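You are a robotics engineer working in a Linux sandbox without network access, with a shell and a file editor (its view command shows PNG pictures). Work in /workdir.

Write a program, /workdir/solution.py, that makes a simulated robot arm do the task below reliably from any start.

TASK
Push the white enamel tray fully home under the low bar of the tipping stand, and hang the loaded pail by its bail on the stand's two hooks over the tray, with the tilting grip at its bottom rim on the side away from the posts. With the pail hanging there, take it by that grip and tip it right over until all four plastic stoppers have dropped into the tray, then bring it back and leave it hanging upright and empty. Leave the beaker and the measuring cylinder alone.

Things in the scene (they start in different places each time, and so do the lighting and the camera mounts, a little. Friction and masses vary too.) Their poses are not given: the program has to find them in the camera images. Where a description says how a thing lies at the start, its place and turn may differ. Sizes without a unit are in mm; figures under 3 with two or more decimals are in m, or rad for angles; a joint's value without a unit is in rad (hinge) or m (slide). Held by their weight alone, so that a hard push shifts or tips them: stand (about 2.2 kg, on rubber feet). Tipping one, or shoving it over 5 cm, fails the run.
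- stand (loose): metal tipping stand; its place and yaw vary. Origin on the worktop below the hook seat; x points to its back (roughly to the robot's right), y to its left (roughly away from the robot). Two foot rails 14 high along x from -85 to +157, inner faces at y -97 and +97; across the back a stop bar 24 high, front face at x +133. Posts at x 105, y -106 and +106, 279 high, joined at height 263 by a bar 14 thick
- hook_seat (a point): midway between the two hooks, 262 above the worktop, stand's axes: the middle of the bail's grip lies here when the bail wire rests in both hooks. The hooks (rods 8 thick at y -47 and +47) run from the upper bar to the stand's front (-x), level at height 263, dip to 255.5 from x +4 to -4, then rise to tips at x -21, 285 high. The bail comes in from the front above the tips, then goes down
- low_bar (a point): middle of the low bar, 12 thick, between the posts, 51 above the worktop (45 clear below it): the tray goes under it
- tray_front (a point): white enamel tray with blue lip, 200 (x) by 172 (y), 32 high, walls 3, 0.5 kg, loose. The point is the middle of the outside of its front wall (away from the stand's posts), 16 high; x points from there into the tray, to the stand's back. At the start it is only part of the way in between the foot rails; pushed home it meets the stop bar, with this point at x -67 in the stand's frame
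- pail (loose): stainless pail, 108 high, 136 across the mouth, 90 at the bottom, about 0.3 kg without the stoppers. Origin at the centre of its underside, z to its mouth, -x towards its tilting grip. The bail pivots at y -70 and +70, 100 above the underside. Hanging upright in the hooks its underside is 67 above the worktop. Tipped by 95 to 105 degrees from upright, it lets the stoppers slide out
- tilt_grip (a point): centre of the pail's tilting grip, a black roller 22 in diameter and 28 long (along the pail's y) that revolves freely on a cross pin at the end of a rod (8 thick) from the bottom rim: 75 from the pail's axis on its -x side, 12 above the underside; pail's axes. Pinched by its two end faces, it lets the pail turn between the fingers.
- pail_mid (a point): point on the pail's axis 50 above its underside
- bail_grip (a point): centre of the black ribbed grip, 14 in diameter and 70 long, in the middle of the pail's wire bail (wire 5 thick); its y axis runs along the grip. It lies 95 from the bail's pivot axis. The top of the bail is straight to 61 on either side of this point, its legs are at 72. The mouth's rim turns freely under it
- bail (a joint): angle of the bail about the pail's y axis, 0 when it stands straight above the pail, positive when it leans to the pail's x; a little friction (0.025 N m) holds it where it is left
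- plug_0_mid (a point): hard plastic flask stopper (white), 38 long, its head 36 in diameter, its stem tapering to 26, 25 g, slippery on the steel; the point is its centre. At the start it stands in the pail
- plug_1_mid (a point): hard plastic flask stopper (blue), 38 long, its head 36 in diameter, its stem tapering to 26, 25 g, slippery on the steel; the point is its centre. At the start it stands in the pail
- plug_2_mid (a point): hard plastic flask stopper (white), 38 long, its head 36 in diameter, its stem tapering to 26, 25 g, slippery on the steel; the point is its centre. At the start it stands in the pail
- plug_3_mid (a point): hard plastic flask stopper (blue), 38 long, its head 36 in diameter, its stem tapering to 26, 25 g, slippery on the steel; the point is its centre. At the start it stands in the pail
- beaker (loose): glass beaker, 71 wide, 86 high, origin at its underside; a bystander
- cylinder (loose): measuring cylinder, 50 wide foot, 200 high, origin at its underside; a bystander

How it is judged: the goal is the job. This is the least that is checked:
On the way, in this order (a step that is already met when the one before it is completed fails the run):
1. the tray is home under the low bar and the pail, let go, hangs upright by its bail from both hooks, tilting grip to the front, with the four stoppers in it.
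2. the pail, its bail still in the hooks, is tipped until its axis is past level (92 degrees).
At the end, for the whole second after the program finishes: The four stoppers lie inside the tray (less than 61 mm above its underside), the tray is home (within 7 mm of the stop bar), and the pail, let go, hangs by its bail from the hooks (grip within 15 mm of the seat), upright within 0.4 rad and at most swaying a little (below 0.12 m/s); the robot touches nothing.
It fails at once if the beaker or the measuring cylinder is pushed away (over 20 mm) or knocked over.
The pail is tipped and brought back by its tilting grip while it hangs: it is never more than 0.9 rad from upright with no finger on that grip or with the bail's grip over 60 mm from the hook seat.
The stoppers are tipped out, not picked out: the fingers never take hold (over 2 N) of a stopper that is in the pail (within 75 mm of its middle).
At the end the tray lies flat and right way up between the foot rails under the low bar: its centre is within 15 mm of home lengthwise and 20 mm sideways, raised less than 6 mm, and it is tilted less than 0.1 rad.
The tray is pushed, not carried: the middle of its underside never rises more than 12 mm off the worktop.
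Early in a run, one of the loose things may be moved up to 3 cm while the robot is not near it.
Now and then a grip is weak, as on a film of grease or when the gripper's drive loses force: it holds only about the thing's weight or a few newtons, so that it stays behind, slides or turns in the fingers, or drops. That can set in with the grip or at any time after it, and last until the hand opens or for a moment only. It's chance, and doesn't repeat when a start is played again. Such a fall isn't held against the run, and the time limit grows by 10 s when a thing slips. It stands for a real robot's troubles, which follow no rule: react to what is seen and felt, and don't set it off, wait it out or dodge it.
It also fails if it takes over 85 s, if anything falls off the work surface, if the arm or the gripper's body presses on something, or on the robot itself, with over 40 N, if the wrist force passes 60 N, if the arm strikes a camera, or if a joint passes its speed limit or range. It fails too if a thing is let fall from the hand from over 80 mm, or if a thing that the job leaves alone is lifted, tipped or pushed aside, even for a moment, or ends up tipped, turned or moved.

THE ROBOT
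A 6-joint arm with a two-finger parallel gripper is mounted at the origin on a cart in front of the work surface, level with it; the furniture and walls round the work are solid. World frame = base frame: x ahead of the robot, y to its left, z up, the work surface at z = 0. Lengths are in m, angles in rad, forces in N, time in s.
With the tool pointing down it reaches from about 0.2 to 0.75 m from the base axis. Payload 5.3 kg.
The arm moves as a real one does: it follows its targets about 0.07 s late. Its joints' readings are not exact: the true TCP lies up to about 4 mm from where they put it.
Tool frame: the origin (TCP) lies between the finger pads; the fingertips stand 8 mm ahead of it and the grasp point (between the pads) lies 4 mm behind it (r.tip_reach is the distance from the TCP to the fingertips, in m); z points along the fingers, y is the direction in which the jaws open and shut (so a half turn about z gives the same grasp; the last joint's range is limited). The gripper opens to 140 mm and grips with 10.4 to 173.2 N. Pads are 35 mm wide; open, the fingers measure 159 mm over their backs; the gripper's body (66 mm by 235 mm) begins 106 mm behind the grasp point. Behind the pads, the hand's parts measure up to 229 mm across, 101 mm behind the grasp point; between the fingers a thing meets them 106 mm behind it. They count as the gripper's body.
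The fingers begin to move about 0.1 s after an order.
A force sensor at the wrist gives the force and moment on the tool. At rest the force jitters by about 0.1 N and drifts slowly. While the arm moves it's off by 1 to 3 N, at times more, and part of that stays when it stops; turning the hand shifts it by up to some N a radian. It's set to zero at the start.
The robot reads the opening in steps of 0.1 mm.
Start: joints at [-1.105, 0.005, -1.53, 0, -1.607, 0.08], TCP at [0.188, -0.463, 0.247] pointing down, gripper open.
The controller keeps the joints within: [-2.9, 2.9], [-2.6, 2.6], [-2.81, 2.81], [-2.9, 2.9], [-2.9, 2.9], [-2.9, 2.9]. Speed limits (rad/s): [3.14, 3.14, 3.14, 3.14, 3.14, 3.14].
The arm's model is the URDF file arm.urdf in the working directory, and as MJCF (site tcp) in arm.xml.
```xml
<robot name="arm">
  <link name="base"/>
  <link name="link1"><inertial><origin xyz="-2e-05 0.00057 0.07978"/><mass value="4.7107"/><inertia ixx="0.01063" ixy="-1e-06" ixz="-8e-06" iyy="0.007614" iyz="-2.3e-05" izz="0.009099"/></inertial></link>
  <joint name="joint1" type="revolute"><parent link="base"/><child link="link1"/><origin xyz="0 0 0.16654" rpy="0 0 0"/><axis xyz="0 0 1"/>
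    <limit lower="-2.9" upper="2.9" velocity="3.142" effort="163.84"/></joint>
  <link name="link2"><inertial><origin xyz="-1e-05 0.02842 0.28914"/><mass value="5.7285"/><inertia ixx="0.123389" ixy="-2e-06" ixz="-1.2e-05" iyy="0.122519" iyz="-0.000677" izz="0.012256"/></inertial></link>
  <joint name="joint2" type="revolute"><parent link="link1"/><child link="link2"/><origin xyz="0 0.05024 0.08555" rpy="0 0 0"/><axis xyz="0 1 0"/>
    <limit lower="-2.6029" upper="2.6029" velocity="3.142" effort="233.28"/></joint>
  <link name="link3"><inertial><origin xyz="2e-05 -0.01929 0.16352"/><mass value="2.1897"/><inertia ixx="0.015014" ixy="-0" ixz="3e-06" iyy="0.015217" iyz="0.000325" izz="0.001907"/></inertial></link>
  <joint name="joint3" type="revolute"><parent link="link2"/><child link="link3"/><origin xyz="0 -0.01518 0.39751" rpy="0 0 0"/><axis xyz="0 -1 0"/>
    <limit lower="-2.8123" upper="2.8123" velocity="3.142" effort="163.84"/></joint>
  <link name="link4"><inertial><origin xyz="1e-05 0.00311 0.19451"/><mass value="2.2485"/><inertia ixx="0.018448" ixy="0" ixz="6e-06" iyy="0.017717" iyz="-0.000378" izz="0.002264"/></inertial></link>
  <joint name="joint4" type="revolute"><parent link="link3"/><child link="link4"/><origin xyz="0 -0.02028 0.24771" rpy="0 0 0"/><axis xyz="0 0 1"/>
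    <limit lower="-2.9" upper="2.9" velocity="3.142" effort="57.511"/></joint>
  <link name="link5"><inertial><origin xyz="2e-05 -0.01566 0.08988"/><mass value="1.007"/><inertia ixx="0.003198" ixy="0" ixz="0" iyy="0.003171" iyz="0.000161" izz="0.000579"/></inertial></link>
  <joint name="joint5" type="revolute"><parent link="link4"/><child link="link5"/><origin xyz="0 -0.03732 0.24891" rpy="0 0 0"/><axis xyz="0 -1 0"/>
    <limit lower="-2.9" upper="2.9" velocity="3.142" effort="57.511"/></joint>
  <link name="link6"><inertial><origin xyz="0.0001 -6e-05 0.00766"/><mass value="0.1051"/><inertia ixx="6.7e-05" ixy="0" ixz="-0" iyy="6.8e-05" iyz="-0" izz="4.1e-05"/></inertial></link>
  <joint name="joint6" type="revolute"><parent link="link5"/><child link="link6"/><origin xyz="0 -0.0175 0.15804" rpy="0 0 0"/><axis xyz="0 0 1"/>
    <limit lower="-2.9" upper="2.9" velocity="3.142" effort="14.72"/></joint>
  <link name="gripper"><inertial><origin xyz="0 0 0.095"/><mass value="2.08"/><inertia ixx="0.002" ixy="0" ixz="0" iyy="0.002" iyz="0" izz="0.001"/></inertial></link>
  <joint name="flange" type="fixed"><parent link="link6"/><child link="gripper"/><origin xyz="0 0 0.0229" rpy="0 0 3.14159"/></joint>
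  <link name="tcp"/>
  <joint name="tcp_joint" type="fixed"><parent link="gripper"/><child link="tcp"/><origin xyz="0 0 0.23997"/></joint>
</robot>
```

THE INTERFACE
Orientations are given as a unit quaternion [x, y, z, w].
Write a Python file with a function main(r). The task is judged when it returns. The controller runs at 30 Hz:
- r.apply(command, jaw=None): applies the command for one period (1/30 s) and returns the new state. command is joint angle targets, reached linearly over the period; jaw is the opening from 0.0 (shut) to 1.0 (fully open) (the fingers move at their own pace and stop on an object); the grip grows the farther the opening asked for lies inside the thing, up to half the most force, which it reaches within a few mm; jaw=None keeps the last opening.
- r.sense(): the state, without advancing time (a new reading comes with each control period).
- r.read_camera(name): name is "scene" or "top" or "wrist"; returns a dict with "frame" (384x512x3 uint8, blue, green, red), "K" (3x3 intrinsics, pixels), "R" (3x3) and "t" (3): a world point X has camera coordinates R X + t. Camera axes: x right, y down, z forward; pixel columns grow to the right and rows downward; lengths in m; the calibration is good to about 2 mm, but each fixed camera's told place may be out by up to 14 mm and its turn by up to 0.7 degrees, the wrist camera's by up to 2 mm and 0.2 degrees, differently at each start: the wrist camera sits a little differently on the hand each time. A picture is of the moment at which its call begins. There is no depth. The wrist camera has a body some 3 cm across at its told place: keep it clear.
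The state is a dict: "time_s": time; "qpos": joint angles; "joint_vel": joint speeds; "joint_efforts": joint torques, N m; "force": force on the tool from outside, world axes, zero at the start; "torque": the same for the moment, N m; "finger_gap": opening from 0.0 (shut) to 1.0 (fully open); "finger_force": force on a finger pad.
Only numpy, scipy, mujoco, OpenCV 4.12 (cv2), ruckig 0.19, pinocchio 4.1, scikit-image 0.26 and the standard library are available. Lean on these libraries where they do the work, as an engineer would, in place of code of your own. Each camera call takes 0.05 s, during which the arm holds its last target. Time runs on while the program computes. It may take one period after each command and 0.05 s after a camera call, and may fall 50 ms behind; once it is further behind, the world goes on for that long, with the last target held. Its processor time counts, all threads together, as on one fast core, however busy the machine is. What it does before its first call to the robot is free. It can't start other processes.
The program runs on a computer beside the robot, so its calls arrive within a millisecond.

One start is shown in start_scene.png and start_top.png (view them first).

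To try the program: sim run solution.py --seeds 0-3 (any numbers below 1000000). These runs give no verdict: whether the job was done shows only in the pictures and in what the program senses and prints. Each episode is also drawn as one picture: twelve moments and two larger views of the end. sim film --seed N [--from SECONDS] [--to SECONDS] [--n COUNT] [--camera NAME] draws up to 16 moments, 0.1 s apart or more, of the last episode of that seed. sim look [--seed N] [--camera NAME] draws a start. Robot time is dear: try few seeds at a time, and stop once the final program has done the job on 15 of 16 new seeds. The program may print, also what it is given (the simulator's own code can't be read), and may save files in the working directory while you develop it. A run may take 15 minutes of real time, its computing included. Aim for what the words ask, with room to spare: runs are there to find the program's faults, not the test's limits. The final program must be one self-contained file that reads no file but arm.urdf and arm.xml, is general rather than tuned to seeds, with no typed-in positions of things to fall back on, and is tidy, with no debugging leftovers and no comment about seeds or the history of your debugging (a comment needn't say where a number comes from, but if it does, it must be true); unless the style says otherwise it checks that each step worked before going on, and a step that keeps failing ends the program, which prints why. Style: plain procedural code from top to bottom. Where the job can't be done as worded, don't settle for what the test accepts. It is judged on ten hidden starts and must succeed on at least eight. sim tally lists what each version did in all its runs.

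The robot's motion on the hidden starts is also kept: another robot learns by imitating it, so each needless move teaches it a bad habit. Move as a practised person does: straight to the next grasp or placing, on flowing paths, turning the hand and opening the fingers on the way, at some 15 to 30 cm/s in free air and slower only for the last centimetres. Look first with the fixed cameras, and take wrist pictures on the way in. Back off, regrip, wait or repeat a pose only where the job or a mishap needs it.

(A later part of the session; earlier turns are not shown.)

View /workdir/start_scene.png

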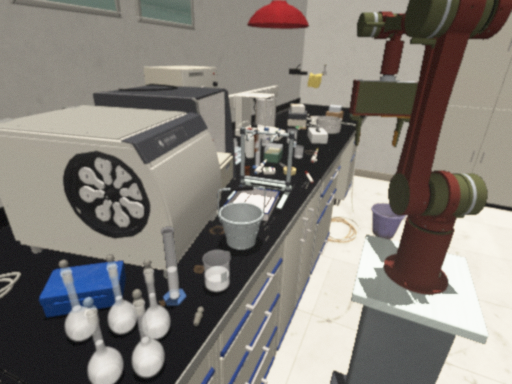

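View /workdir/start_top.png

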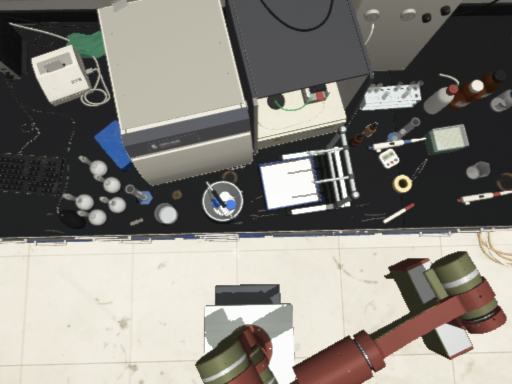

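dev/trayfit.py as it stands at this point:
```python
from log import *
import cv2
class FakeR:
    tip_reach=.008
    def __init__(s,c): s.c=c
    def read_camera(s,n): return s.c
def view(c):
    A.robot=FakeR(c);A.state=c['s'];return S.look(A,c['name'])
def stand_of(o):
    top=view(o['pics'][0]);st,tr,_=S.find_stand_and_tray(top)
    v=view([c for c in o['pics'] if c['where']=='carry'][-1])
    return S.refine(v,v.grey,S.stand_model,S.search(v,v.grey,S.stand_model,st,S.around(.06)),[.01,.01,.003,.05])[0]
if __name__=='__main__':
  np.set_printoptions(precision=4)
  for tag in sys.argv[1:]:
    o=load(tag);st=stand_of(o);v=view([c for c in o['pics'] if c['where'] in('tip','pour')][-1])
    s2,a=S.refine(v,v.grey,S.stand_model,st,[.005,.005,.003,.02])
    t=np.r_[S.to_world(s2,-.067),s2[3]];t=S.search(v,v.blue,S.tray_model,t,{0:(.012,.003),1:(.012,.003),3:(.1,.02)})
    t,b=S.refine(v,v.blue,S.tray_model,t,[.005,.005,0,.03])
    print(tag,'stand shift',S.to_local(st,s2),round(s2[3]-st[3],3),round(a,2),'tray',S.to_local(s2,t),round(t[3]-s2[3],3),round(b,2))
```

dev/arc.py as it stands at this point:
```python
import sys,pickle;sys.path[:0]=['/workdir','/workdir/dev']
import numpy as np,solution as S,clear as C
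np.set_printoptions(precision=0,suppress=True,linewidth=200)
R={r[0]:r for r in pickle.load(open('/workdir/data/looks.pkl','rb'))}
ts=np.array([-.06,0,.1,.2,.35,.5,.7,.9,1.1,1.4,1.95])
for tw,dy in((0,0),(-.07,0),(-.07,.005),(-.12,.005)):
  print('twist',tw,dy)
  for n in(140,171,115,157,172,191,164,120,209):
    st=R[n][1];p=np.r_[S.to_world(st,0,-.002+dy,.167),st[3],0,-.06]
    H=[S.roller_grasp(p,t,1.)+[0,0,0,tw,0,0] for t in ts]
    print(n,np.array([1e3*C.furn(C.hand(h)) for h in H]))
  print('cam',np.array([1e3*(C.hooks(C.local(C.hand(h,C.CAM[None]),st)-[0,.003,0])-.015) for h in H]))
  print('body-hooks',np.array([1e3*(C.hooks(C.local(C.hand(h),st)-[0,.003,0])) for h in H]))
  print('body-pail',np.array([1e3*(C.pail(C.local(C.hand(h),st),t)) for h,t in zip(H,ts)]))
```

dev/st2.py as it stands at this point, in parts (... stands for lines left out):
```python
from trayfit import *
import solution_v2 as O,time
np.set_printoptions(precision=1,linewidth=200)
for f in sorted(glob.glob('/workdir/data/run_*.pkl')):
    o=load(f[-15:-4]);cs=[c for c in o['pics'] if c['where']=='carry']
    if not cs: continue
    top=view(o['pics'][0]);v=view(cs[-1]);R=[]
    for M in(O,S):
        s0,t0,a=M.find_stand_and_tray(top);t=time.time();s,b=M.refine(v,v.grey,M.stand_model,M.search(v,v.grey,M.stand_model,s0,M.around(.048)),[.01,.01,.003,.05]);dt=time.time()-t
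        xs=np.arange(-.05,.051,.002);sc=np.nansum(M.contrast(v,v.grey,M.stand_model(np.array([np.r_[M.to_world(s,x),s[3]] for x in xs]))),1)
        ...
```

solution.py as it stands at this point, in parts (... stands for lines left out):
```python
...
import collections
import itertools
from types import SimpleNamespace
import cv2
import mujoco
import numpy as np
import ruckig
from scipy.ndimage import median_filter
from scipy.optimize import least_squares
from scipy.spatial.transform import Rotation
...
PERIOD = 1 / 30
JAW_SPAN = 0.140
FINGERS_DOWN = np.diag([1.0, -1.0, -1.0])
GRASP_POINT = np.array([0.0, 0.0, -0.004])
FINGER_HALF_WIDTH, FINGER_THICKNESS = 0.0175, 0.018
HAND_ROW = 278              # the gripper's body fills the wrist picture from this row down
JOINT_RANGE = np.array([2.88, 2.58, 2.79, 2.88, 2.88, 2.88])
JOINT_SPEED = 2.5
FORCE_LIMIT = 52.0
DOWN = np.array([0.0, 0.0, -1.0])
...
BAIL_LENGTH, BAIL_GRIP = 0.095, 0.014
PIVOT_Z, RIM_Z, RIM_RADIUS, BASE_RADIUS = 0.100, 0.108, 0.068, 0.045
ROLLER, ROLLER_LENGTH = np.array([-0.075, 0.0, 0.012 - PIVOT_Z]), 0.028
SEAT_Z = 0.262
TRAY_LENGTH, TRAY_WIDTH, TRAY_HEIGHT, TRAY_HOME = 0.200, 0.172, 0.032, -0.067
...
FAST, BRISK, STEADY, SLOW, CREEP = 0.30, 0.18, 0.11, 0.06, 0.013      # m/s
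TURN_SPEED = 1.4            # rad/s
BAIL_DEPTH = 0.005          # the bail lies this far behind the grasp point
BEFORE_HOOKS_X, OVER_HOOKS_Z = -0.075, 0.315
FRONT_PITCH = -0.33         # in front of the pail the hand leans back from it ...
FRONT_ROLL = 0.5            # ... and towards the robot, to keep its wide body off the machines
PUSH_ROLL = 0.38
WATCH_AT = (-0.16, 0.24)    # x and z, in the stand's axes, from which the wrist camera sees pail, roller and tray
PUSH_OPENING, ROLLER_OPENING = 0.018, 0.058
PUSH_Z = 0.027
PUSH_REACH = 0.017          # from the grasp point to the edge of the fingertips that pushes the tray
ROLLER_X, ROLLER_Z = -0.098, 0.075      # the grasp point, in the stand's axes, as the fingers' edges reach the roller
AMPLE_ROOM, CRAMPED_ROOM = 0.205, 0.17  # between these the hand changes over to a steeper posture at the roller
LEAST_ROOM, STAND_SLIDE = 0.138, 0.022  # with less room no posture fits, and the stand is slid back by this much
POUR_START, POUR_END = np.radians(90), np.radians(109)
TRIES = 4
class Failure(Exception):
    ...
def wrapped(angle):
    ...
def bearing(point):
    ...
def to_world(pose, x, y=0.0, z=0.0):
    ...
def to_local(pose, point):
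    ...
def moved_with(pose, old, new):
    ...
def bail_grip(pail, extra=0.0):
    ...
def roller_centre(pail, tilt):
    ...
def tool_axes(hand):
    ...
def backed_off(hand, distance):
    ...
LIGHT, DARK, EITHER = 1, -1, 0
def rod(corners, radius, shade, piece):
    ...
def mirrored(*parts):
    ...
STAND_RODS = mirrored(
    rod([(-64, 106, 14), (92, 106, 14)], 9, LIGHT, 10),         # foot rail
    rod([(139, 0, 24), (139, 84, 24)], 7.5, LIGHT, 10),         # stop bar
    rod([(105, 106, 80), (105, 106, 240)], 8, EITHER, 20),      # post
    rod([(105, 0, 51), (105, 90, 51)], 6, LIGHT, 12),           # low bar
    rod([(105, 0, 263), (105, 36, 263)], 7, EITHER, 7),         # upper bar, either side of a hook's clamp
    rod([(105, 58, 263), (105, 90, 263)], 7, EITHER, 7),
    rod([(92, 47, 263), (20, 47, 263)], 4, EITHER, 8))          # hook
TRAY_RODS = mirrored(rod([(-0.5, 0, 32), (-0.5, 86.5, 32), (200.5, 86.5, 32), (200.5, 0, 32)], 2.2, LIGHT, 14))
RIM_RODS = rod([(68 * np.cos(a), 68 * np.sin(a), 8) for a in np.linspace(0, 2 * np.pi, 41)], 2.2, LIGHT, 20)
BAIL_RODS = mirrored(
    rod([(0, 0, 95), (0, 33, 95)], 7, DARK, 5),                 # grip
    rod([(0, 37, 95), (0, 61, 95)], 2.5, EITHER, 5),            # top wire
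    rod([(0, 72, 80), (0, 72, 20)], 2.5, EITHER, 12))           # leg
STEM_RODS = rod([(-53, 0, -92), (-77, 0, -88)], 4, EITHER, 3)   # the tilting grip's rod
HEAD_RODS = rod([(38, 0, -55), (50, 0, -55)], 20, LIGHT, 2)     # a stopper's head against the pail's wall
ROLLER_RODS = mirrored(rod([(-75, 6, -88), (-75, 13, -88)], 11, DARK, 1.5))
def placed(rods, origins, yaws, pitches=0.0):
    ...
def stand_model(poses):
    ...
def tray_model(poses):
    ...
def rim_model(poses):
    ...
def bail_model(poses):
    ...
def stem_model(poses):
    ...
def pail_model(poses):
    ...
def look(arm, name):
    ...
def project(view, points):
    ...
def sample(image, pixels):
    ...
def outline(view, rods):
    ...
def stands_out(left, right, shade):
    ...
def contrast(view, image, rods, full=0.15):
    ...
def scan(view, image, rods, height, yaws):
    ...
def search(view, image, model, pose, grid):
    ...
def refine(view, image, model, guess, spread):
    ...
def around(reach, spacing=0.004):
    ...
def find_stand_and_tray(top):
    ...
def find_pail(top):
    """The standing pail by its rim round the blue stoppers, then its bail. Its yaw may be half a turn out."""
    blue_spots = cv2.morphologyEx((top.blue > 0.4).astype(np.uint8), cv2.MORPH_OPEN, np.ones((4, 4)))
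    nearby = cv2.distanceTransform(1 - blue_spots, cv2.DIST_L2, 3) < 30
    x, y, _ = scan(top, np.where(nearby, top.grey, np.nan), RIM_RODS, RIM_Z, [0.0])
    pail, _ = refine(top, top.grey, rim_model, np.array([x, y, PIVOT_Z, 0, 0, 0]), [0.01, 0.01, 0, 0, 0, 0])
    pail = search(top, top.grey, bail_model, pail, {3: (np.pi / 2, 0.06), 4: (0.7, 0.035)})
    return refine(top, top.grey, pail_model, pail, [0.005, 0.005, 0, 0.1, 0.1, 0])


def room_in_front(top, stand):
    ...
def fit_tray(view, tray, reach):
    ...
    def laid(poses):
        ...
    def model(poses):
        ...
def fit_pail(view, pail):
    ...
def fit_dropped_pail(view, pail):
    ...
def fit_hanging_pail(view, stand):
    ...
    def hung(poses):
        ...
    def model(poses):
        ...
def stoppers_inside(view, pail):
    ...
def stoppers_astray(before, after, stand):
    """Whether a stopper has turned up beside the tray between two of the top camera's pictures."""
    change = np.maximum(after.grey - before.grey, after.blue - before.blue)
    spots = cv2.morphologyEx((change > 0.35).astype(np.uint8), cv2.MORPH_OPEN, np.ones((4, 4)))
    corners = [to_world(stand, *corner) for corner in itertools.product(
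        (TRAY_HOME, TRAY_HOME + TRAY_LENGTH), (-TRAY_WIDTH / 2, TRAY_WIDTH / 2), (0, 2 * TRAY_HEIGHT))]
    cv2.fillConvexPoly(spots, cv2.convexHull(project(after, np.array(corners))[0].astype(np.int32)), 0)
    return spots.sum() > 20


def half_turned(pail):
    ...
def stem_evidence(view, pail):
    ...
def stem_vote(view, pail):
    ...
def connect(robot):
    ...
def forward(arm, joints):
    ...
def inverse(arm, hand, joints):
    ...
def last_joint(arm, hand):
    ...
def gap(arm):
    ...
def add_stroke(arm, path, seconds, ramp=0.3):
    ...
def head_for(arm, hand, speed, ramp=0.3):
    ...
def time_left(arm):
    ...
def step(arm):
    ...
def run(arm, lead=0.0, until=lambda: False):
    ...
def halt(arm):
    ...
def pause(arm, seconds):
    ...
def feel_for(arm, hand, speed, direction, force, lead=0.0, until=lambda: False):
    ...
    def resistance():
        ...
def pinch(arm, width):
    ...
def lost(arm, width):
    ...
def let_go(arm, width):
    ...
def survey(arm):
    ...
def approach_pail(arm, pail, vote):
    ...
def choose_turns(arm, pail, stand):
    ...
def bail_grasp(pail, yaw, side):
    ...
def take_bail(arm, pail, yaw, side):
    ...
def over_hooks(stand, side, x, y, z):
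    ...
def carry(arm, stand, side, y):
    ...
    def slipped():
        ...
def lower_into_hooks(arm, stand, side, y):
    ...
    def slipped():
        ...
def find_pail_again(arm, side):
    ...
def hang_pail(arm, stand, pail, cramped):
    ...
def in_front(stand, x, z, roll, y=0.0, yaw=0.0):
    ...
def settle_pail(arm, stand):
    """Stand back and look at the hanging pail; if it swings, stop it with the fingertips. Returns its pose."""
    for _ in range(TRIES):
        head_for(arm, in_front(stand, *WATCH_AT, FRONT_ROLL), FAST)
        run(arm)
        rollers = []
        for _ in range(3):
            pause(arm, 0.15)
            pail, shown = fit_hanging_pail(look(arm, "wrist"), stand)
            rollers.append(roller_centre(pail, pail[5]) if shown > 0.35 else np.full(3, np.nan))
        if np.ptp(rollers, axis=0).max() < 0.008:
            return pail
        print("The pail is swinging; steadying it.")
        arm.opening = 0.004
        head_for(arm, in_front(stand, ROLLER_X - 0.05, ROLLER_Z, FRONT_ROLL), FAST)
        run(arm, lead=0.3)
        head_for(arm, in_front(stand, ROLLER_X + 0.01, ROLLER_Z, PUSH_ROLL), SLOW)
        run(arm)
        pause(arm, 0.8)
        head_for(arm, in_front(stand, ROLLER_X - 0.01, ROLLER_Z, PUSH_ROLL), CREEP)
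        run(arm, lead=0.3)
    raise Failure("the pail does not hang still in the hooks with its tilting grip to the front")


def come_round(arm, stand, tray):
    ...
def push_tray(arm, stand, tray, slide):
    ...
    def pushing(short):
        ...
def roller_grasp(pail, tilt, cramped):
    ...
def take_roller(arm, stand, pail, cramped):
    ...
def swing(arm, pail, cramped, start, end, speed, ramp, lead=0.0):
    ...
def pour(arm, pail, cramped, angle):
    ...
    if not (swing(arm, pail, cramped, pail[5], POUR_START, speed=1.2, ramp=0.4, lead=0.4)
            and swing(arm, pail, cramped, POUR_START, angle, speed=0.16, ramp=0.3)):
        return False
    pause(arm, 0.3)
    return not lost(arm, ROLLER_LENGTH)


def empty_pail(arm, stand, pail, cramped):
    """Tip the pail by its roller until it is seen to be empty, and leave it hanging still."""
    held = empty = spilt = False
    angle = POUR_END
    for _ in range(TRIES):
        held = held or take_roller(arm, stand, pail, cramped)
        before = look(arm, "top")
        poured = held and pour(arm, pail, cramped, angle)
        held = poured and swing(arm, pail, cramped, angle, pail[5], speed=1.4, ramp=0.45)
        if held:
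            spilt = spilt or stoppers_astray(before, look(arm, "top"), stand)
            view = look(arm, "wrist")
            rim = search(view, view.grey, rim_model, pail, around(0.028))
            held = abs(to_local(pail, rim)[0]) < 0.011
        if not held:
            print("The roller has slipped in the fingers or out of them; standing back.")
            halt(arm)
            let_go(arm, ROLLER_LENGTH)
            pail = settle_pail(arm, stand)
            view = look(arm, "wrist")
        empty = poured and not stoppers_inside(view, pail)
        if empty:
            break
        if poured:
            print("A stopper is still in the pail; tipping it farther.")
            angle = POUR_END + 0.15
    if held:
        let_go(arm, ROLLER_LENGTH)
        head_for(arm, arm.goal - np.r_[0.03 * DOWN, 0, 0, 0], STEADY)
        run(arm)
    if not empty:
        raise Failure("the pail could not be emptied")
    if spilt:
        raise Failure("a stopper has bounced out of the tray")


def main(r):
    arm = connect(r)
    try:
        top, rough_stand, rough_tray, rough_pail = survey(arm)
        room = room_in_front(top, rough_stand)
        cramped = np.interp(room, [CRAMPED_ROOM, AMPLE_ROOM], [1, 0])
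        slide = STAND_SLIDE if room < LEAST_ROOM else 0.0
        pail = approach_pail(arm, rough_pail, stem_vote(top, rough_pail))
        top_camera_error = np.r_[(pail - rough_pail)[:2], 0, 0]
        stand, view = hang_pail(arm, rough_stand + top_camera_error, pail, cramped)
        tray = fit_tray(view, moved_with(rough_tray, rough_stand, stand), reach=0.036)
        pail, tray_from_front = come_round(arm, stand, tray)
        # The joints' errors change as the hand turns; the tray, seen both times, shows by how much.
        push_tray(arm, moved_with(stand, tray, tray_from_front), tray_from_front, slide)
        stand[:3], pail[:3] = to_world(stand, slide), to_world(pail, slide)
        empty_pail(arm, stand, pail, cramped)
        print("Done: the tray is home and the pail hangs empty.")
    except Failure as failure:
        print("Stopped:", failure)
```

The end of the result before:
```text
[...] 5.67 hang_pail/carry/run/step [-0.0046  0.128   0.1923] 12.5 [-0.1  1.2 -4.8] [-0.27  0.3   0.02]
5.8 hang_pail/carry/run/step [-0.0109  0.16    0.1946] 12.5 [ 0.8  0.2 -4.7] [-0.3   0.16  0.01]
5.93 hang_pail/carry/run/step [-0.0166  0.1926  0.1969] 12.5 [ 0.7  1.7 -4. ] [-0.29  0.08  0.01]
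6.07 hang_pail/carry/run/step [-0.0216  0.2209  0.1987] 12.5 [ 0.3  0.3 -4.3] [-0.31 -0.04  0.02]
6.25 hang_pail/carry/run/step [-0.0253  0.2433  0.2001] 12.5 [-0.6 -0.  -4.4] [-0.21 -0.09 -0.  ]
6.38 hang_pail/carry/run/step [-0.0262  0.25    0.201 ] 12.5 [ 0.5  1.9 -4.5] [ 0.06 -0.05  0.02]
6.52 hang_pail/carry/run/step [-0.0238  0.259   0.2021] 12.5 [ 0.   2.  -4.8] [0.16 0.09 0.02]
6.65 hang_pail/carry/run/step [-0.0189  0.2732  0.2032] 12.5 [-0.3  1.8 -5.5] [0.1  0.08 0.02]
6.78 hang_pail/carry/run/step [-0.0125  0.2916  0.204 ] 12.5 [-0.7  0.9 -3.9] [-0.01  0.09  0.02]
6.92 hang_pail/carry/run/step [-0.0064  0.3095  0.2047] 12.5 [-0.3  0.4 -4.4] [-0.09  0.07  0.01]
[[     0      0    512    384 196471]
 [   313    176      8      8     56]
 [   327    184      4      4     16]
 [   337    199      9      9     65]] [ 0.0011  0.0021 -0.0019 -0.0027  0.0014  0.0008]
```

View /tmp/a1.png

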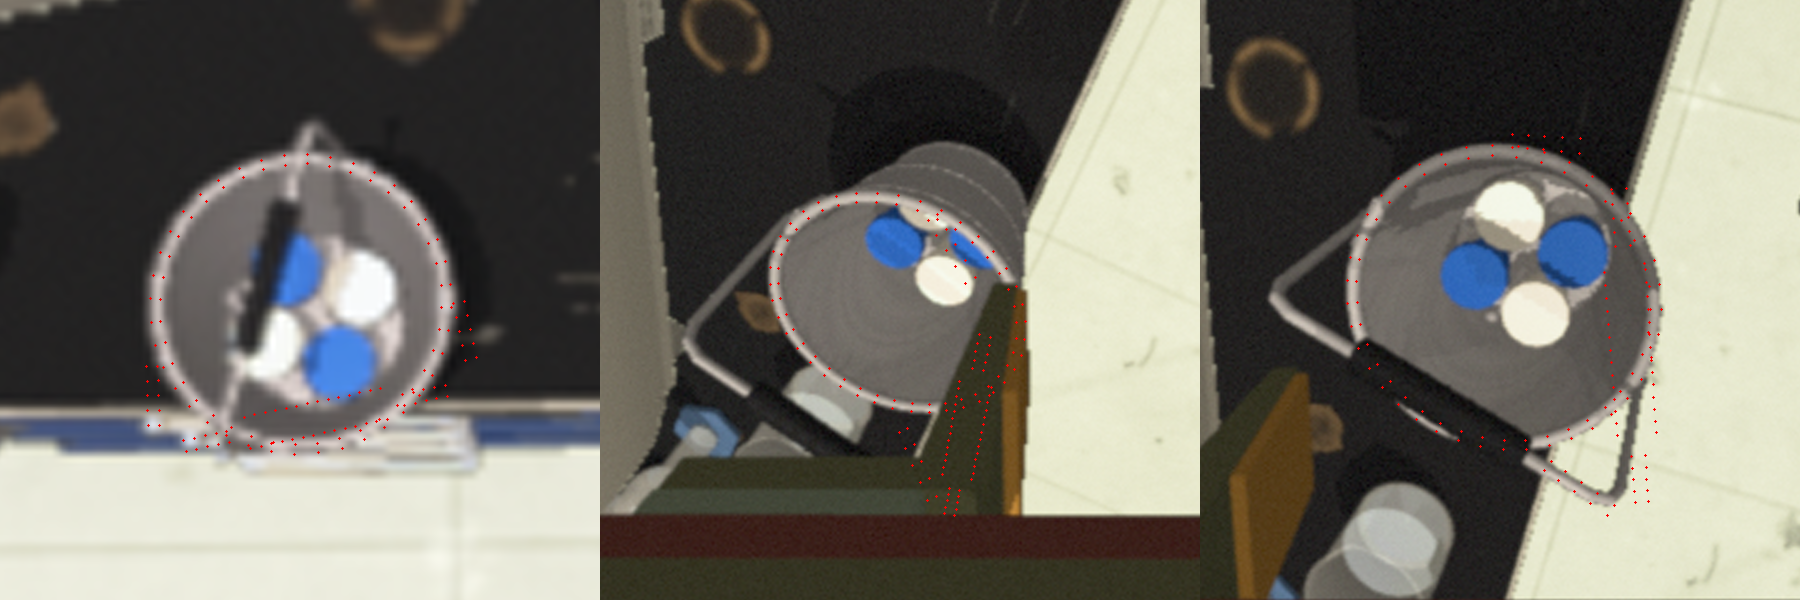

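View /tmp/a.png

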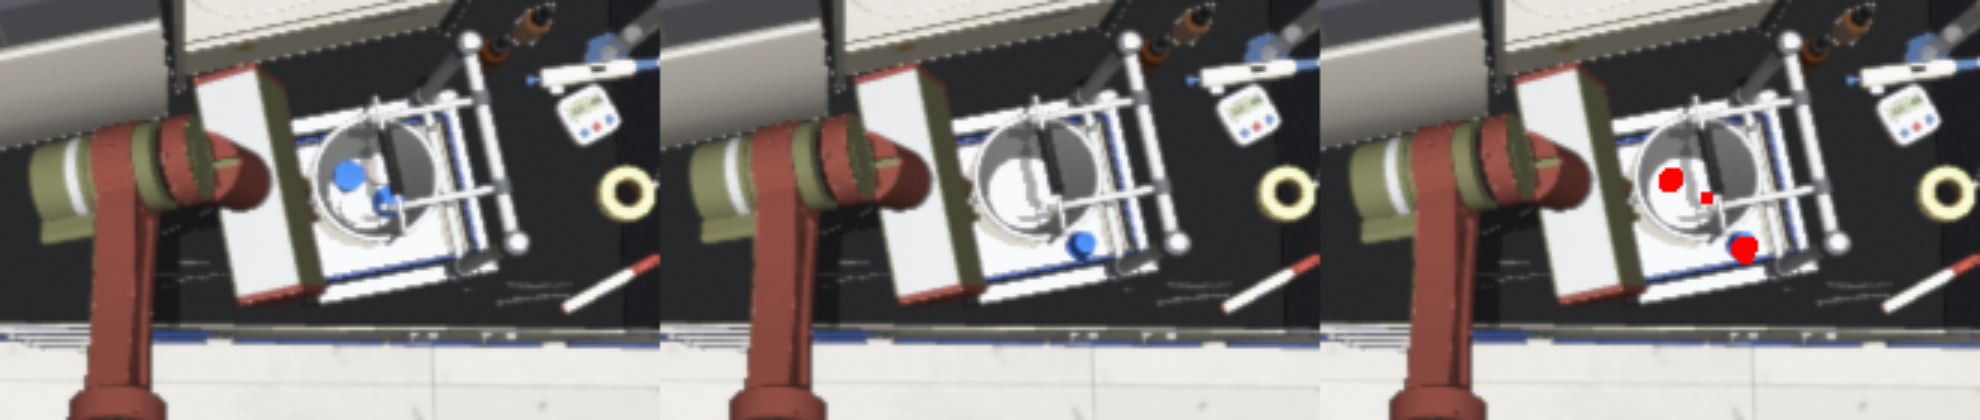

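```bash
cd /workdir && ls data | sed 's/_[0-9]*\././' | sort | uniq -c; ls dev; cat dev/stress.py; python3 - <<'E'
import pickle,numpy as np
np.set_printoptions(precision=2,suppress=True,linewidth=200)
L=pickle.load(open('data/looks.pkl','rb'))
print(L[0])
p=np.array([r[3] for r in L])
print(np.sort(np.abs(p[:,4])))
print(np.sort(p[:,3]))
print(np.sort(p[:,0]))
E
grep -l looks.pkl dev/*
```

```text
      1 looks
      1 looks.pkl
     33 run.pkl
     24 start.pkl
      1 survey.pkl
arc.py
batch.sh
cal.py
clear.py
cmp.py
common.py
ev.py
fake.py
grab.py
hangy.py
inside.py
inside2.py
jam.py
lean.py
log.py
looks.py
mkslip.sh
opt.py
ov.py
p2.py
p3.py
p4.py
peaks.py
plog.py
poursim.py
probe.py
prof.py
rec.py
rec_short.py
rel.py
sheet.py
shove.py
show.py
slip_a.py
slip_b.py
slip_c.py
slip_d.py
solution_dbg.py
solution_v1.py
solution_v2.py
st2.py
stem.py
stress.py
survey.py
t1.py
t2.py
t2008.py
t3.py
tr2.py
trayfit.py
tri.py
vis.py
from trayfit import *
from solution import *
from multiprocessing import Pool
np.set_printoptions(precision=1,linewidth=220,suppress=True)
def one(f):
    r=np.random.default_rng(0);U=lambda *a:r.uniform(-1,1,len(a))*a
    o=load(f[-15:-4]);P={w:[c for c in o['pics'] if c['where']==w] for w in('approach_pail','take_bail','carry','come_round')}
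    if not P['come_round']: return ''
    top=view(o['pics'][0]);s0,t0,_=find_stand_and_tray(top);p0,_=find_pail(top);st=stand_of(o)
    a,k,v,w=view(P['approach_pail'][0]),view(P['take_bail'][0]),view(P['carry'][-1]),view(P['come_round'][-1])
    def app(g): return refine(a,a.grey,pail_model,search(a,a.grey,pail_model,g,around(.06)),[.01,.01,.002,0,0,0])
    pa=app(p0)[0];t=fit_tray(v,moved_with(t0,s0,st),.036);N=12;R={}
    X=[app(p0+U(.025,.025,0,.03,.02,0)) for _ in range(N)];R['app']=np.ptp([x[0][:2] for x in X],axis=0).max();sa=min(x[1] for x in X)
    X=[fit_pail(k,pa+U(.025,.025,0,.1,.1,0)) for _ in range(N)];R['take']=np.ptp([bail_grip(x[0]) for x in X],axis=0).max();sk=min(x[1] for x in X)
    X=[refine(v,v.grey,stand_model,search(v,v.grey,stand_model,st+U(.035,.035,0,.02)-[0,0,st[2],0],around(.048)),[.01,.01,.003,.05]) for _ in range(N)];R['stand']=np.ptp([x[0][:3] for x in X],axis=0).max();ss=min(x[1] for x in X)
    R['tray']=np.ptp([fit_tray(v,np.r_[to_world(t,*U(.03,.006)),t[3]+U(.02)],.036)[:2] for _ in range(N)],axis=0).max()
    X=[fit_tray(w,t+U(.002,.002,0,.008),.008) for _ in range(N)];R['front']=np.ptp([x[:2] for x in X],axis=0).max()
    H=[fit_hanging_pail(w,st+U(.002,.002,.001,.005)) for _ in range(N)];R['roller']=np.ptp([roller_centre(h[0],h[0][5]) for h in H],axis=0).max()
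    return f[-9:-4]+' spread mm '+' '.join('%s %.1f'%(n,1e3*x) for n,x in R.items())+' | min shown %.2f %.2f %.2f %.2f | front-carry %s'%(sa,sk,ss,min(h[1] for h in H),1e3*to_local(t,np.median(X,0))[:2])
for l in Pool(4).map(one,sorted(glob.glob('/workdir/data/run_2*.pkl'))):
    if l: print(l)
(100, array([ 0.6 , -0.22,  0.  , -1.43]), array([ 0.58, -0.09,  0.  , -1.41]), array([ 0.53, -0.01,  0.1 , -1.32, -0.32,  0.  ]), np.float64(0.9006902403750662), np.float64(0.8092613220214844), np.float64(0.17000000000000004))
[0.   0.01 0.01 0.01 0.01 0.02 0.02 0.02 0.03 0.04 0.04 0.04 0.04 0.04 0.04 0.05 0.06 0.06 0.06 0.07 0.07 0.07 0.07 0.08 0.08 0.08 0.08 0.08 0.08 0.08 0.08 0.09 0.1  0.1  0.11 0.11 0.11 0.12 0.13
 0.13 0.13 0.14 0.14 0.14 0.15 0.15 0.15 0.15 0.15 0.16 0.16 0.16 0.17 0.17 0.18 0.18 0.18 0.18 0.19 0.19 0.19 0.19 0.2  0.2  0.2  0.21 0.22 0.22 0.22 0.22 0.22 0.22 0.23 0.23 0.24 0.25 0.26 0.26
 0.26 0.26 0.27 0.27 0.27 0.27 0.27 0.28 0.28 0.28 0.3  0.3  0.3  0.3  0.31 0.32 0.32 0.32 0.32 0.33 0.33 0.33 0.33 0.34 0.35 0.35 0.35 0.36 0.36 0.36 0.36 0.37 0.37 0.38 0.38 0.38 0.38 0.38 0.39
 0.39 0.4  0.4 ]
[-1.61 -1.58 -1.57 -1.54 -1.52 -1.51 -1.47 -1.44 -1.43 -1.42 -1.4  -1.4  -1.4  -1.39 -1.39 -1.38 -1.37 -1.37 -1.36 -1.35 -1.32 -1.32 -1.3  -1.3  -1.29 -1.19 -1.17 -1.17 -1.17 -1.17 -1.17 -1.16 -1.16
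 -1.16 -1.12 -1.11 -1.1  -1.06 -1.05 -1.04 -1.03 -1.01 -0.98 -0.97 -0.97 -0.97 -0.94 -0.93 -0.92 -0.91 -0.87 -0.86 -0.86 -0.83 -0.83 -0.82 -0.81 -0.81 -0.79 -0.78 -0.78 -0.77 -0.75 -0.71 -0.71 -0.71
 -0.7  -0.68 -0.61 -0.55 -0.18 -0.14 -0.13 -0.13 -0.12 -0.08 -0.03  0.03  0.05  0.06  0.15  0.18  0.2   0.22  0.37  0.43  0.45  0.46  0.56  0.61  0.62  0.67  0.69  0.74  0.74  0.84  0.9   1.03  1.08
  1.21  1.23  1.25  1.25  1.26  1.26  1.28  1.32  1.36  1.39  1.41  1.44  1.44  1.44  1.47  1.49  1.52  1.54  1.57  1.6   1.71]
[0.45 0.45 0.45 0.45 0.46 0.46 0.46 0.46 0.46 0.46 0.46 0.46 0.46 0.46 0.46 0.46 0.46 0.46 0.46 0.46 0.47 0.47 0.47 0.47 0.47 0.47 0.47 0.47 0.47 0.47 0.47 0.47 0.47 0.47 0.48 0.48 0.48 0.48 0.48
 0.48 0.48 0.48 0.48 0.48 0.48 0.49 0.49 0.49 0.49 0.5  0.5  0.5  0.5  0.5  0.5  0.5  0.5  0.5  0.5  0.5  0.5  0.5  0.5  0.5  0.5  0.5  0.5  0.5  0.5  0.5  0.5  0.5  0.51 0.51 0.51 0.51 0.51 0.51
 0.51 0.51 0.51 0.51 0.51 0.51 0.51 0.51 0.51 0.51 0.51 0.51 0.51 0.51 0.51 0.51 0.51 0.52 0.52 0.52 0.52 0.52 0.52 0.52 0.52 0.52 0.52 0.53 0.53 0.53 0.53 0.53 0.53 0.53 0.53 0.53 0.53 0.54 0.54
 0.55 0.55 0.55]
dev/arc.py
dev/clear.py
dev/fake.py
dev/looks.py
dev/opt.py
dev/shove.py
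```

```bash
cd /workdir/dev && cat looks.py; cat > bailm.py <<'E'
from trayfit import *
from solution import *
from multiprocessing import Pool
np.set_printoptions(precision=2,linewidth=220,suppress=True)
Y,Ln=np.meshgrid(np.arange(-np.pi/2,np.pi/2,.06),np.arange(-.45,.46,.035));Y=Y.ravel();Ln=Ln.ravel()
def sc(v,p):
    P=np.tile(p,(len(Y),1));P[:,3]=Y;P[:,4]=Ln
    return np.nansum(contrast(v,v.grey,bail_model(P)),axis=1)
def rep(s):
    i=s.argmax();d=np.abs((Y-Y[i]+np.pi/2)%np.pi-np.pi/2)>.4
    return '%5.2f %5.2f  %4.1f/%4.1f'%(Y[i],Ln[i],s[i],s[d].max())
def one(f):
    o=load(f[-15:-4]);P={w:[c for c in o['pics'] if c['where']==w] for w in('approach_pail','take_bail')}
    if not P['approach_pail'] or not P['take_bail']: return ''
    top=view(o['pics'][0]);p0,_=find_pail(top);a=view(P['approach_pail'][0]);k=view(P['take_bail'][0])
    pa=refine(a,a.grey,pail_model,search(a,a.grey,pail_model,p0,around(.06)),[.01,.01,.002,0,0,0])[0]
    pr,sr=refine(a,a.grey,rim_model,search(a,a.grey,rim_model,p0,around(.06)),[.01,.01,.002,0,0,0])
    pk,_=fit_pail(k,pa)
    return f[-9:-4]+' top '+rep(sc(top,p0))+' | app '+rep(sc(a,pa))+' | take '+rep(sc(k,pk))+' | rim-only %s %.2f'%(1e3*(pr-pa)[:3],sr)+' bail shown %.2f'%np.nanmean(contrast(k,k.grey,bail_model(pk[None])))
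print(len(BAIL_RODS))
for l in Pool(4).map(one,sorted(glob.glob('/workdir/data/run_*.pkl'))):
    if l: print(l)
E
python3 bailm.py
```

```text
from trayfit import *
from scipy.spatial.transform import Rotation as Rot
np.set_printoptions(precision=3)
o=pickle.load(open(sorted(glob.glob('/workdir/data/survey_*'))[0],'rb'));ref=o['top']
A.state=o['log'][0][1]
sift=cv2.SIFT_create();g=lambda f:cv2.resize(cv2.cvtColor(f,cv2.COLOR_BGR2GRAY),None,fx=2,fy=2)
mask=np.zeros((768,1024),'u1');mask[240:480]=255;mask[240:460,400:760]=0;mask[240:360,220:520]=0
k0,d0=sift.detectAndCompute(g(ref['frame']),mask)
C=-ref['R'].T@ref['t'];X=[]
for k in k0:
    d=ref['R'].T@np.linalg.solve(ref['K'],[k.pt[0]/2-.25,k.pt[1]/2-.25,1]);X.append(C+d*(0.02-C[2])/d[2]+[.011,-.015,0])
X=np.array(X);rows=[];ims=[]
for f in sorted(glob.glob('/workdir/data/looks/*.png')):
    fr=cv2.imread(f);k,d=sift.detectAndCompute(g(fr),None)
    m=[a for a,b in cv2.BFMatcher().knnMatch(d0,d,k=2) if a.distance<.75*b.distance]
    P=X[[a.queryIdx for a in m]];U=np.array([k[a.trainIdx].pt for a in m])/2-.25
    def cam(x): R=Rot.from_rotvec(x[:3]).as_matrix()@ref['R'];return R,-R@(C+x[3:])
    def res(x):
        R,t=cam(x);p=(P@R.T+t)@ref['K'].T;return np.r_[(p[:,:2]/p[:,2:]-U).ravel(),x[3:]/.03]
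    x=S.least_squares(res,np.zeros(6),loss='soft_l1').x;x=S.least_squares(res,x,loss='cauchy',f_scale=.5).x
    R,t=cam(x);v=view(dict(frame=fr,K=ref['K'],R=R,t=t,name='top',s=A.state))
    st,tr,a=S.find_stand_and_tray(v);p,b=S.find_pail(v)
    rows.append((int(f[-7:-4]),st,tr,p,a,b,S.room_in_front(v,st)))
pickle.dump(rows,open('/workdir/data/looks.pkl','wb'))
T=np.array([np.r_[st[[0,1,3]],S.to_local(st,tr)[:2],p[[0,1]],abs(p[4]),a,b] for _,st,tr,p,a,b,_ in rows])
print(np.percentile(T,[0,2,10,50,90,98,100],axis=0))
for r,t in zip(rows,T):
    if t[-1]<.62 or t[-2]<.7 or t[7]>.45: print(r[0],t)
34
89799 top -0.37 -0.38  19.3/12.7 | app -0.25 -0.45   9.2/ 7.8 | take -0.37 -0.38  21.3/ 8.4 | rim-only [ 0.29  0.07 -0.33] 0.88 bail shown 0.77
29741 top -0.85  0.39  25.6/15.6 | app  0.23  0.21   6.8/ 6.1 | take -0.85  0.39  27.8/ 9.1 | rim-only [-0.04 -0.12  0.12] 0.59 bail shown 0.90
38570 top -0.37  0.00  25.0/12.9 | app -0.37  0.04   8.5/ 8.1 | take -0.31  0.00  21.1/ 9.2 | rim-only [-0.76 -0.79  1.46] 0.87 bail shown 0.70
28765 top  1.55 -0.07  25.9/12.2 | app  0.83 -0.14   8.0/ 5.0 | take  1.43 -0.07  18.9/11.7 | rim-only [-0.3   0.03  0.14] 0.70 bail shown 0.64
37710 top  1.19 -0.14  28.9/15.2 | app  0.83 -0.17   8.0/ 6.6 | take  1.25 -0.17  18.8/ 9.5 | rim-only [-0.15  0.05  0.13] 0.95 bail shown 0.71
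16841 top -1.33  0.35  28.9/14.6 | app -1.33  0.39  22.3/ 9.2 | take -1.33  0.39  26.3/14.0 | rim-only [-0.42 -0.55  0.92] 0.89 bail shown 0.80
95627 top -1.51  0.00  23.3/13.1 | app -1.51  0.00  10.0/ 9.0 | take  1.55  0.04  19.9/10.3 | rim-only [ 0.07  0.86 -1.19] 1.00 bail shown 0.58
12462 top  0.47  0.11  21.3/13.1 | app  0.71 -0.03  11.6/ 7.3 | take  0.47  0.11  12.9/11.1 | rim-only [-0.72 -0.49  0.05] 0.71 bail shown 0.75
21413 top  1.31 -0.14  26.7/12.8 | app  0.59 -0.03  10.8/ 9.0 | take  1.31 -0.14  24.2/ 9.4 | rim-only [ 0.09 -0.04 -0.29] 0.70 bail shown 0.57
42397 top  1.31 -0.14  26.7/12.8 | app  0.59 -0.03  11.0/ 9.0 | take  1.31 -0.14  24.8/ 9.8 | rim-only [ 0.03  0.02 -0.26] 0.70 bail shown 0.60
95936 top  1.55 -0.35  22.5/15.2 | app -1.45  0.39  23.0/ 7.5 | take -1.45  0.39  29.0/10.4 | rim-only [-0.  -0.3 -0.3] 0.70 bail shown 0.86
83200 top -1.15 -0.35  20.0/15.2 | app  0.65  0.00   7.1/ 6.5 | take -1.03 -0.31  23.4/ 8.2 | rim-only [ 0.11 -0.01 -0.14] 0.68 bail shown 0.71
42680 top -0.91 -0.07  25.7/15.2 | app  0.47  0.14  11.0/ 9.5 | take -1.03 -0.10  20.2/ 8.8 | rim-only [-0.11 -0.11 -0.1 ] 0.90 bail shown 0.60
42957 top  1.31 -0.14  26.7/12.8 | app  0.59 -0.03  11.0/ 9.1 | take  1.31 -0.14  24.7/ 9.4 | rim-only [ 0.04  0.03 -0.28] 0.70 bail shown 0.58
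53654 top  1.55 -0.35  22.5/15.2 | app -1.45  0.39  23.0/ 7.9 | take -1.45  0.39  29.0/10.7 | rim-only [ 0.12 -0.27 -0.37] 0.70 bail shown 0.86
15538 top  0.23  0.14  21.1/12.7 | app  0.59 -0.03   9.9/ 7.9 | take  0.23  0.14  20.0/14.2 | rim-only [-0.1   0.09  0.19] 0.60 bail shown 0.74
45887 top -0.01 -0.38  22.4/14.1 | app -0.13 -0.31  12.9/11.3 | take -0.19 -0.38  25.9/12.0 | rim-only [ 0.65  1.37 -1.97] 0.74 bail shown 0.81
49359 top -1.51 -0.28  24.2/14.2 | app -1.45 -0.21  16.1/13.3 | take -1.51 -0.31  28.5/11.1 | rim-only [-0.24 -0.54  0.74] 0.83 bail shown 0.84
63965 top -0.55 -0.35  24.9/16.2 | app  0.17  0.28  13.7/11.7 | take -0.55 -0.35  25.9/10.0 | rim-only [-0.18 -0.08  0.1 ] 0.88 bail shown 0.83
32659 top  1.25 -0.17  25.4/15.4 | app  1.43 -0.21  23.4/13.8 | take  1.31 -0.17  21.5/ 9.6 | rim-only [-0.42 -0.17  0.37] 0.77 bail shown 0.66
94439 top -1.51 -0.28  24.2/14.2 | app -1.45 -0.21  16.3/13.1 | take -1.51 -0.31  28.4/10.8 | rim-only [-0.5  -0.83  1.14] 0.83 bail shown 0.84
20867 top -0.01 -0.38  22.4/14.1 | app -0.13 -0.31  13.3/10.9 | take -0.19 -0.38  26.0/11.7 | rim-only [ 0.66  1.3  -1.8 ] 0.72 bail shown 0.79
99679 top  1.25 -0.17  25.4/15.4 | app  1.37 -0.21  23.6/13.8 | take  1.31 -0.17  21.3/10.6 | rim-only [-0.2   0.18  0.1 ] 0.77 bail shown 0.70
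58767 top -0.55 -0.35  24.9/16.2 | app  0.17  0.28  13.5/11.4 | take -0.55 -0.35  24.3/10.0 | rim-only [-0.56 -0.72  0.97] 0.88 bail shown 0.81
84156 top -1.09  0.00  25.3/13.7 | app -1.09  0.07  19.3/10.5 | take -1.09  0.04  18.9/ 9.3 | rim-only [-0.63 -0.92  1.44] 0.77 bail shown 0.59
42660 top -0.55 -0.35  24.9/16.2 | app  0.17  0.28  13.1/11.8 | take -0.55 -0.35  25.7/10.4 | rim-only [-0.37 -0.51  0.7 ] 0.88 bail shown 0.80
06229 top  1.37 -0.24  23.3/13.1 | app  1.49 -0.28  17.1/12.6 | take  1.37 -0.24  20.5/ 6.6 | rim-only [ 0.26  0.53 -1.12] 0.61 bail shown 0.59
95075 top  1.37 -0.24  23.3/13.1 | app  1.43 -0.31  17.4/12.5 | take  1.37 -0.24  21.2/ 6.4 | rim-only [ 0.6   1.04 -2.1 ] 0.61 bail shown 0.59
77854 top -1.03  0.04  29.2/13.2 | app -0.97  0.07  14.8/ 8.3 | take -1.09  0.04  20.2/ 6.9 | rim-only [ 0.54  1.42 -1.81] 0.72 bail shown 0.57
23043 top  0.23  0.14  21.1/12.7 | app  0.17  0.07  14.4/13.1 | take  0.23  0.14  20.2/15.0 | rim-only [ 0.08  0.42 -0.63] 0.80 bail shown 0.74
72669 top -0.55 -0.35  24.9/16.2 | app  0.17  0.28  14.0/12.1 | take -0.55 -0.35  24.8/ 9.9 | rim-only [-0.3  -0.19  0.26] 0.88 bail shown 0.79
16823 top  1.31  0.11  19.5/14.1 | app  1.37  0.04  14.7/10.2 | take  1.31  0.07  25.5/ 7.8 | rim-only [ 0.31  0.98 -0.88] 0.92 bail shown 0.37
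19095 top  1.43 -0.24  21.3/13.9 | app  1.55 -0.31  17.5/10.2 | take  1.49 -0.24  23.1/ 8.1 | rim-only [ 1.32  2.76 -4.72] 0.66 bail shown 0.68
```

```bash
cd /workdir && python3 - <<'E'
s=open('solution.py').read()
s=s.replace("{3: (np.pi / 2, 0.06), 4: (0.7, 0.035)}","{3: (np.pi / 2, 0.06), 4: (0.42, 0.03)}")
open('solution.py','w').write(s)
s=open('dev/looks.py').read()
s=s[:s.index("    st,tr,a=S.find_stand")]+'''    p,b=S.find_pail(v)
    Y,Ln=np.meshgrid(np.arange(-np.pi/2,np.pi/2,.06),np.arange(-.42,.43,.03));Y=Y.ravel();Ln=Ln.ravel()
    P=np.tile(p,(len(Y),1));P[:,3]=Y;P[:,4]=Ln;s=np.nansum(S.contrast(v,v.grey,S.bail_model(P)),axis=1)
    i=s.argmax();d=np.abs((Y-Y[i]+np.pi/2)%np.pi-np.pi/2)>.4
    v.frame=fr;rows.append((s[i]-s[d].max(),s[i],int(f[-7:-4]),p,S.stem_vote(v,p),draw(S,v,[S.bail_model(p[None])[0]],p[:3],(32,32),4)))
rows.sort(key=lambda r:r[0])
for r in rows[:12]: print('%.1f %.1f'%r[:2],*r[2:5])
print(np.percentile([r[0] for r in rows],[10,50,90]))
cv2.imwrite('/tmp/a.png',tile([r[5] for r in rows[:18]],6))
'''
open('dev/looks2.py','w').write(s)
E
cd dev && python3 looks2.py
```

View /tmp/a.png

```text
4.8 19.8 118 [ 0.459  0.109  0.1   -1.4   -0.224  0.   ] 1.0087671
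5.4 19.6 108 [ 0.457  0.099  0.1    1.387 -0.38   0.   ] -0.102284506
5.5 18.3 162 [0.496 0.164 0.1   1.088 0.107 0.   ] 3.4399672
5.6 19.9 113 [ 0.453  0.119  0.1   -1.156  0.264  0.   ] 0.7
5.6 20.6 192 [0.459 0.083 0.1   1.525 0.18  0.   ] -0.97790384
5.6 22.7 208 [0.505 0.139 0.1   1.475 0.375 0.   ] 1.8886865
5.8 20.0 119 [0.525 0.045 0.1   0.146 0.201 0.   ] -1.5406508
5.9 19.8 111 [ 0.469  0.079  0.1   -1.042 -0.297  0.   ] 0.053040177
5.9 19.8 154 [ 0.518  0.065  0.1    0.445 -0.014  0.   ] -1.0131919
6.0 21.2 172 [ 0.463  0.13   0.1    1.704 -0.386  0.   ] -1.0041442
6.1 23.0 194 [0.506 0.087 0.1   1.244 0.257 0.   ] 2.165825
6.1 23.6 195 [ 0.49   0.092  0.1   -0.684  0.085  0.   ] -0.69917667
[ 6.446 10.062 14.329]
```

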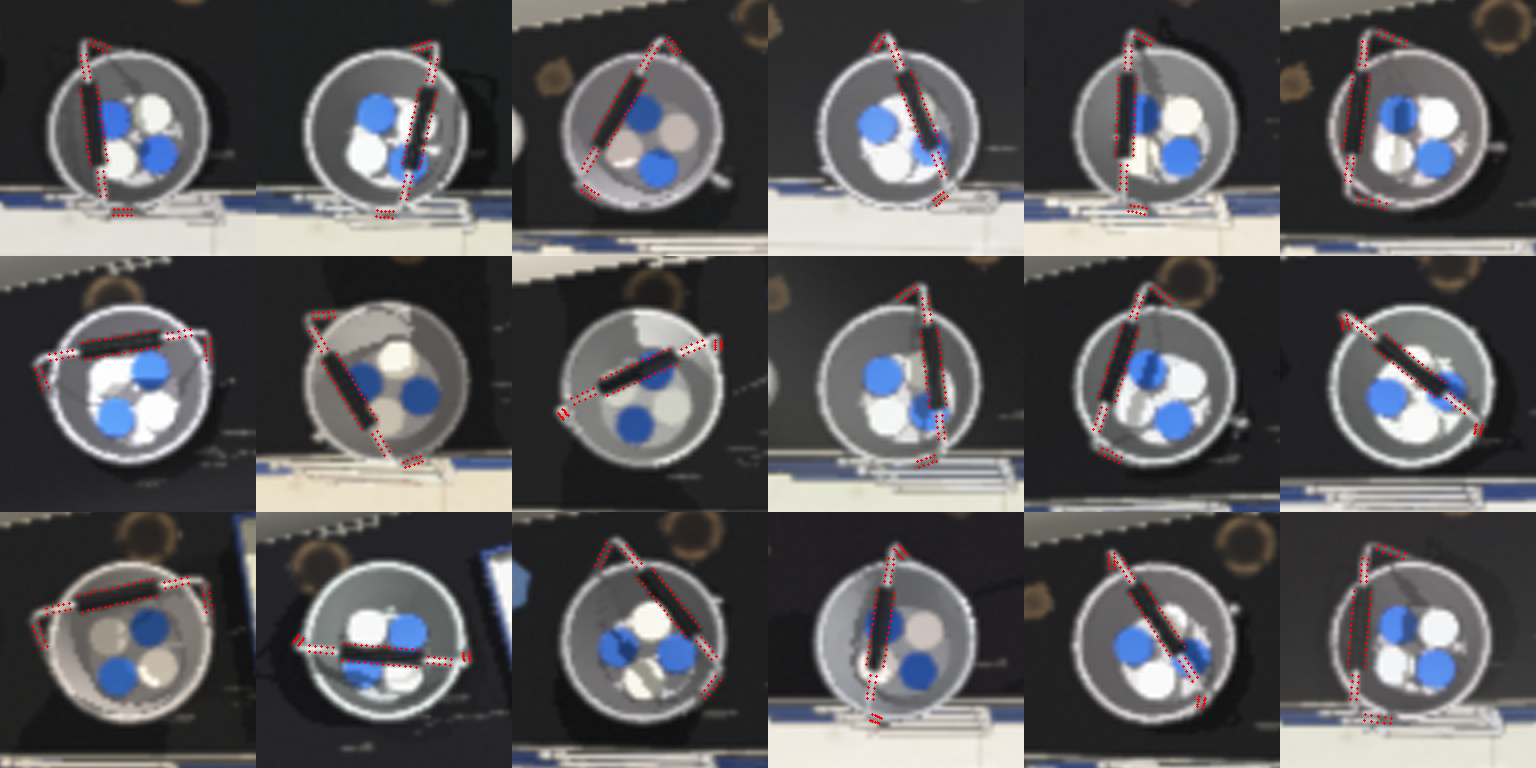

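```bash
cd /workdir && python3 - <<'E'
s=open('solution.py').read()
old=s[s.index("    corners = [to_world(stand, *corner) for corner in itertools.product(\n"):s.index("    cv2.fillConvexPoly(spots")]
new='''    tray = search(before, before.blue, tray_model, np.r_[to_world(stand, TRAY_HOME), stand[3]], around(0.032, 0.002))
    corners = [to_world(tray, *corner) for corner in itertools.product(
        (0, TRAY_LENGTH), (-TRAY_WIDTH / 2, TRAY_WIDTH / 2), (0, 2 * TRAY_HEIGHT))]
'''
s=s.replace(old,new)
s=s.replace('print("The pail is swinging; steadying it.")','print("The pail is not seen hanging still; steadying it.")')
open('solution.py','w').write(s)
E
awk 'length>120' solution.py; cd dev; cat > astray.py <<'E'
from trayfit import *
from solution import *
import time
ims=[]
for f in sorted(glob.glob('/workdir/data/run_*.pkl')):
    o=load(f[-15:-4]);T=[c for c in o['pics'] if c['name']=='top' and c['where']=='empty_pail']
    if len(T)<2: continue
    st=stand_of(o);b,a=view(T[0]),view(T[1]);t0=time.process_time();r=stoppers_astray(b,a,st);dt=time.process_time()-t0
    h=np.r_[to_world(st,TRAY_HOME),st[3]];tr=search(b,b.blue,tray_model,h,around(.032,.002))
    print(f[-9:-4],r,round(dt,3),1e3*(tr-h)[:2])
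    a.frame=T[1]['frame'];ims.append(draw(S,a,[tray_model(tr[None])[0]],to_world(st,0.03),(60,60),3))
cv2.imwrite('/tmp/a.png',tile(ims,5))
E
python3 astray.py
```

View /tmp/a.png

```text
99679 False 0.009 [-6. -4.]
84156 False 0.015 [ -2. -14.]
42660 False 0.014 [14.  6.]
77854 False 0.014 [  0. -14.]
23043 False 0.013 [ -6. -26.]
72669 False 0.016 [14.  6.]
19095 False 0.015 [-18.  10.]
```

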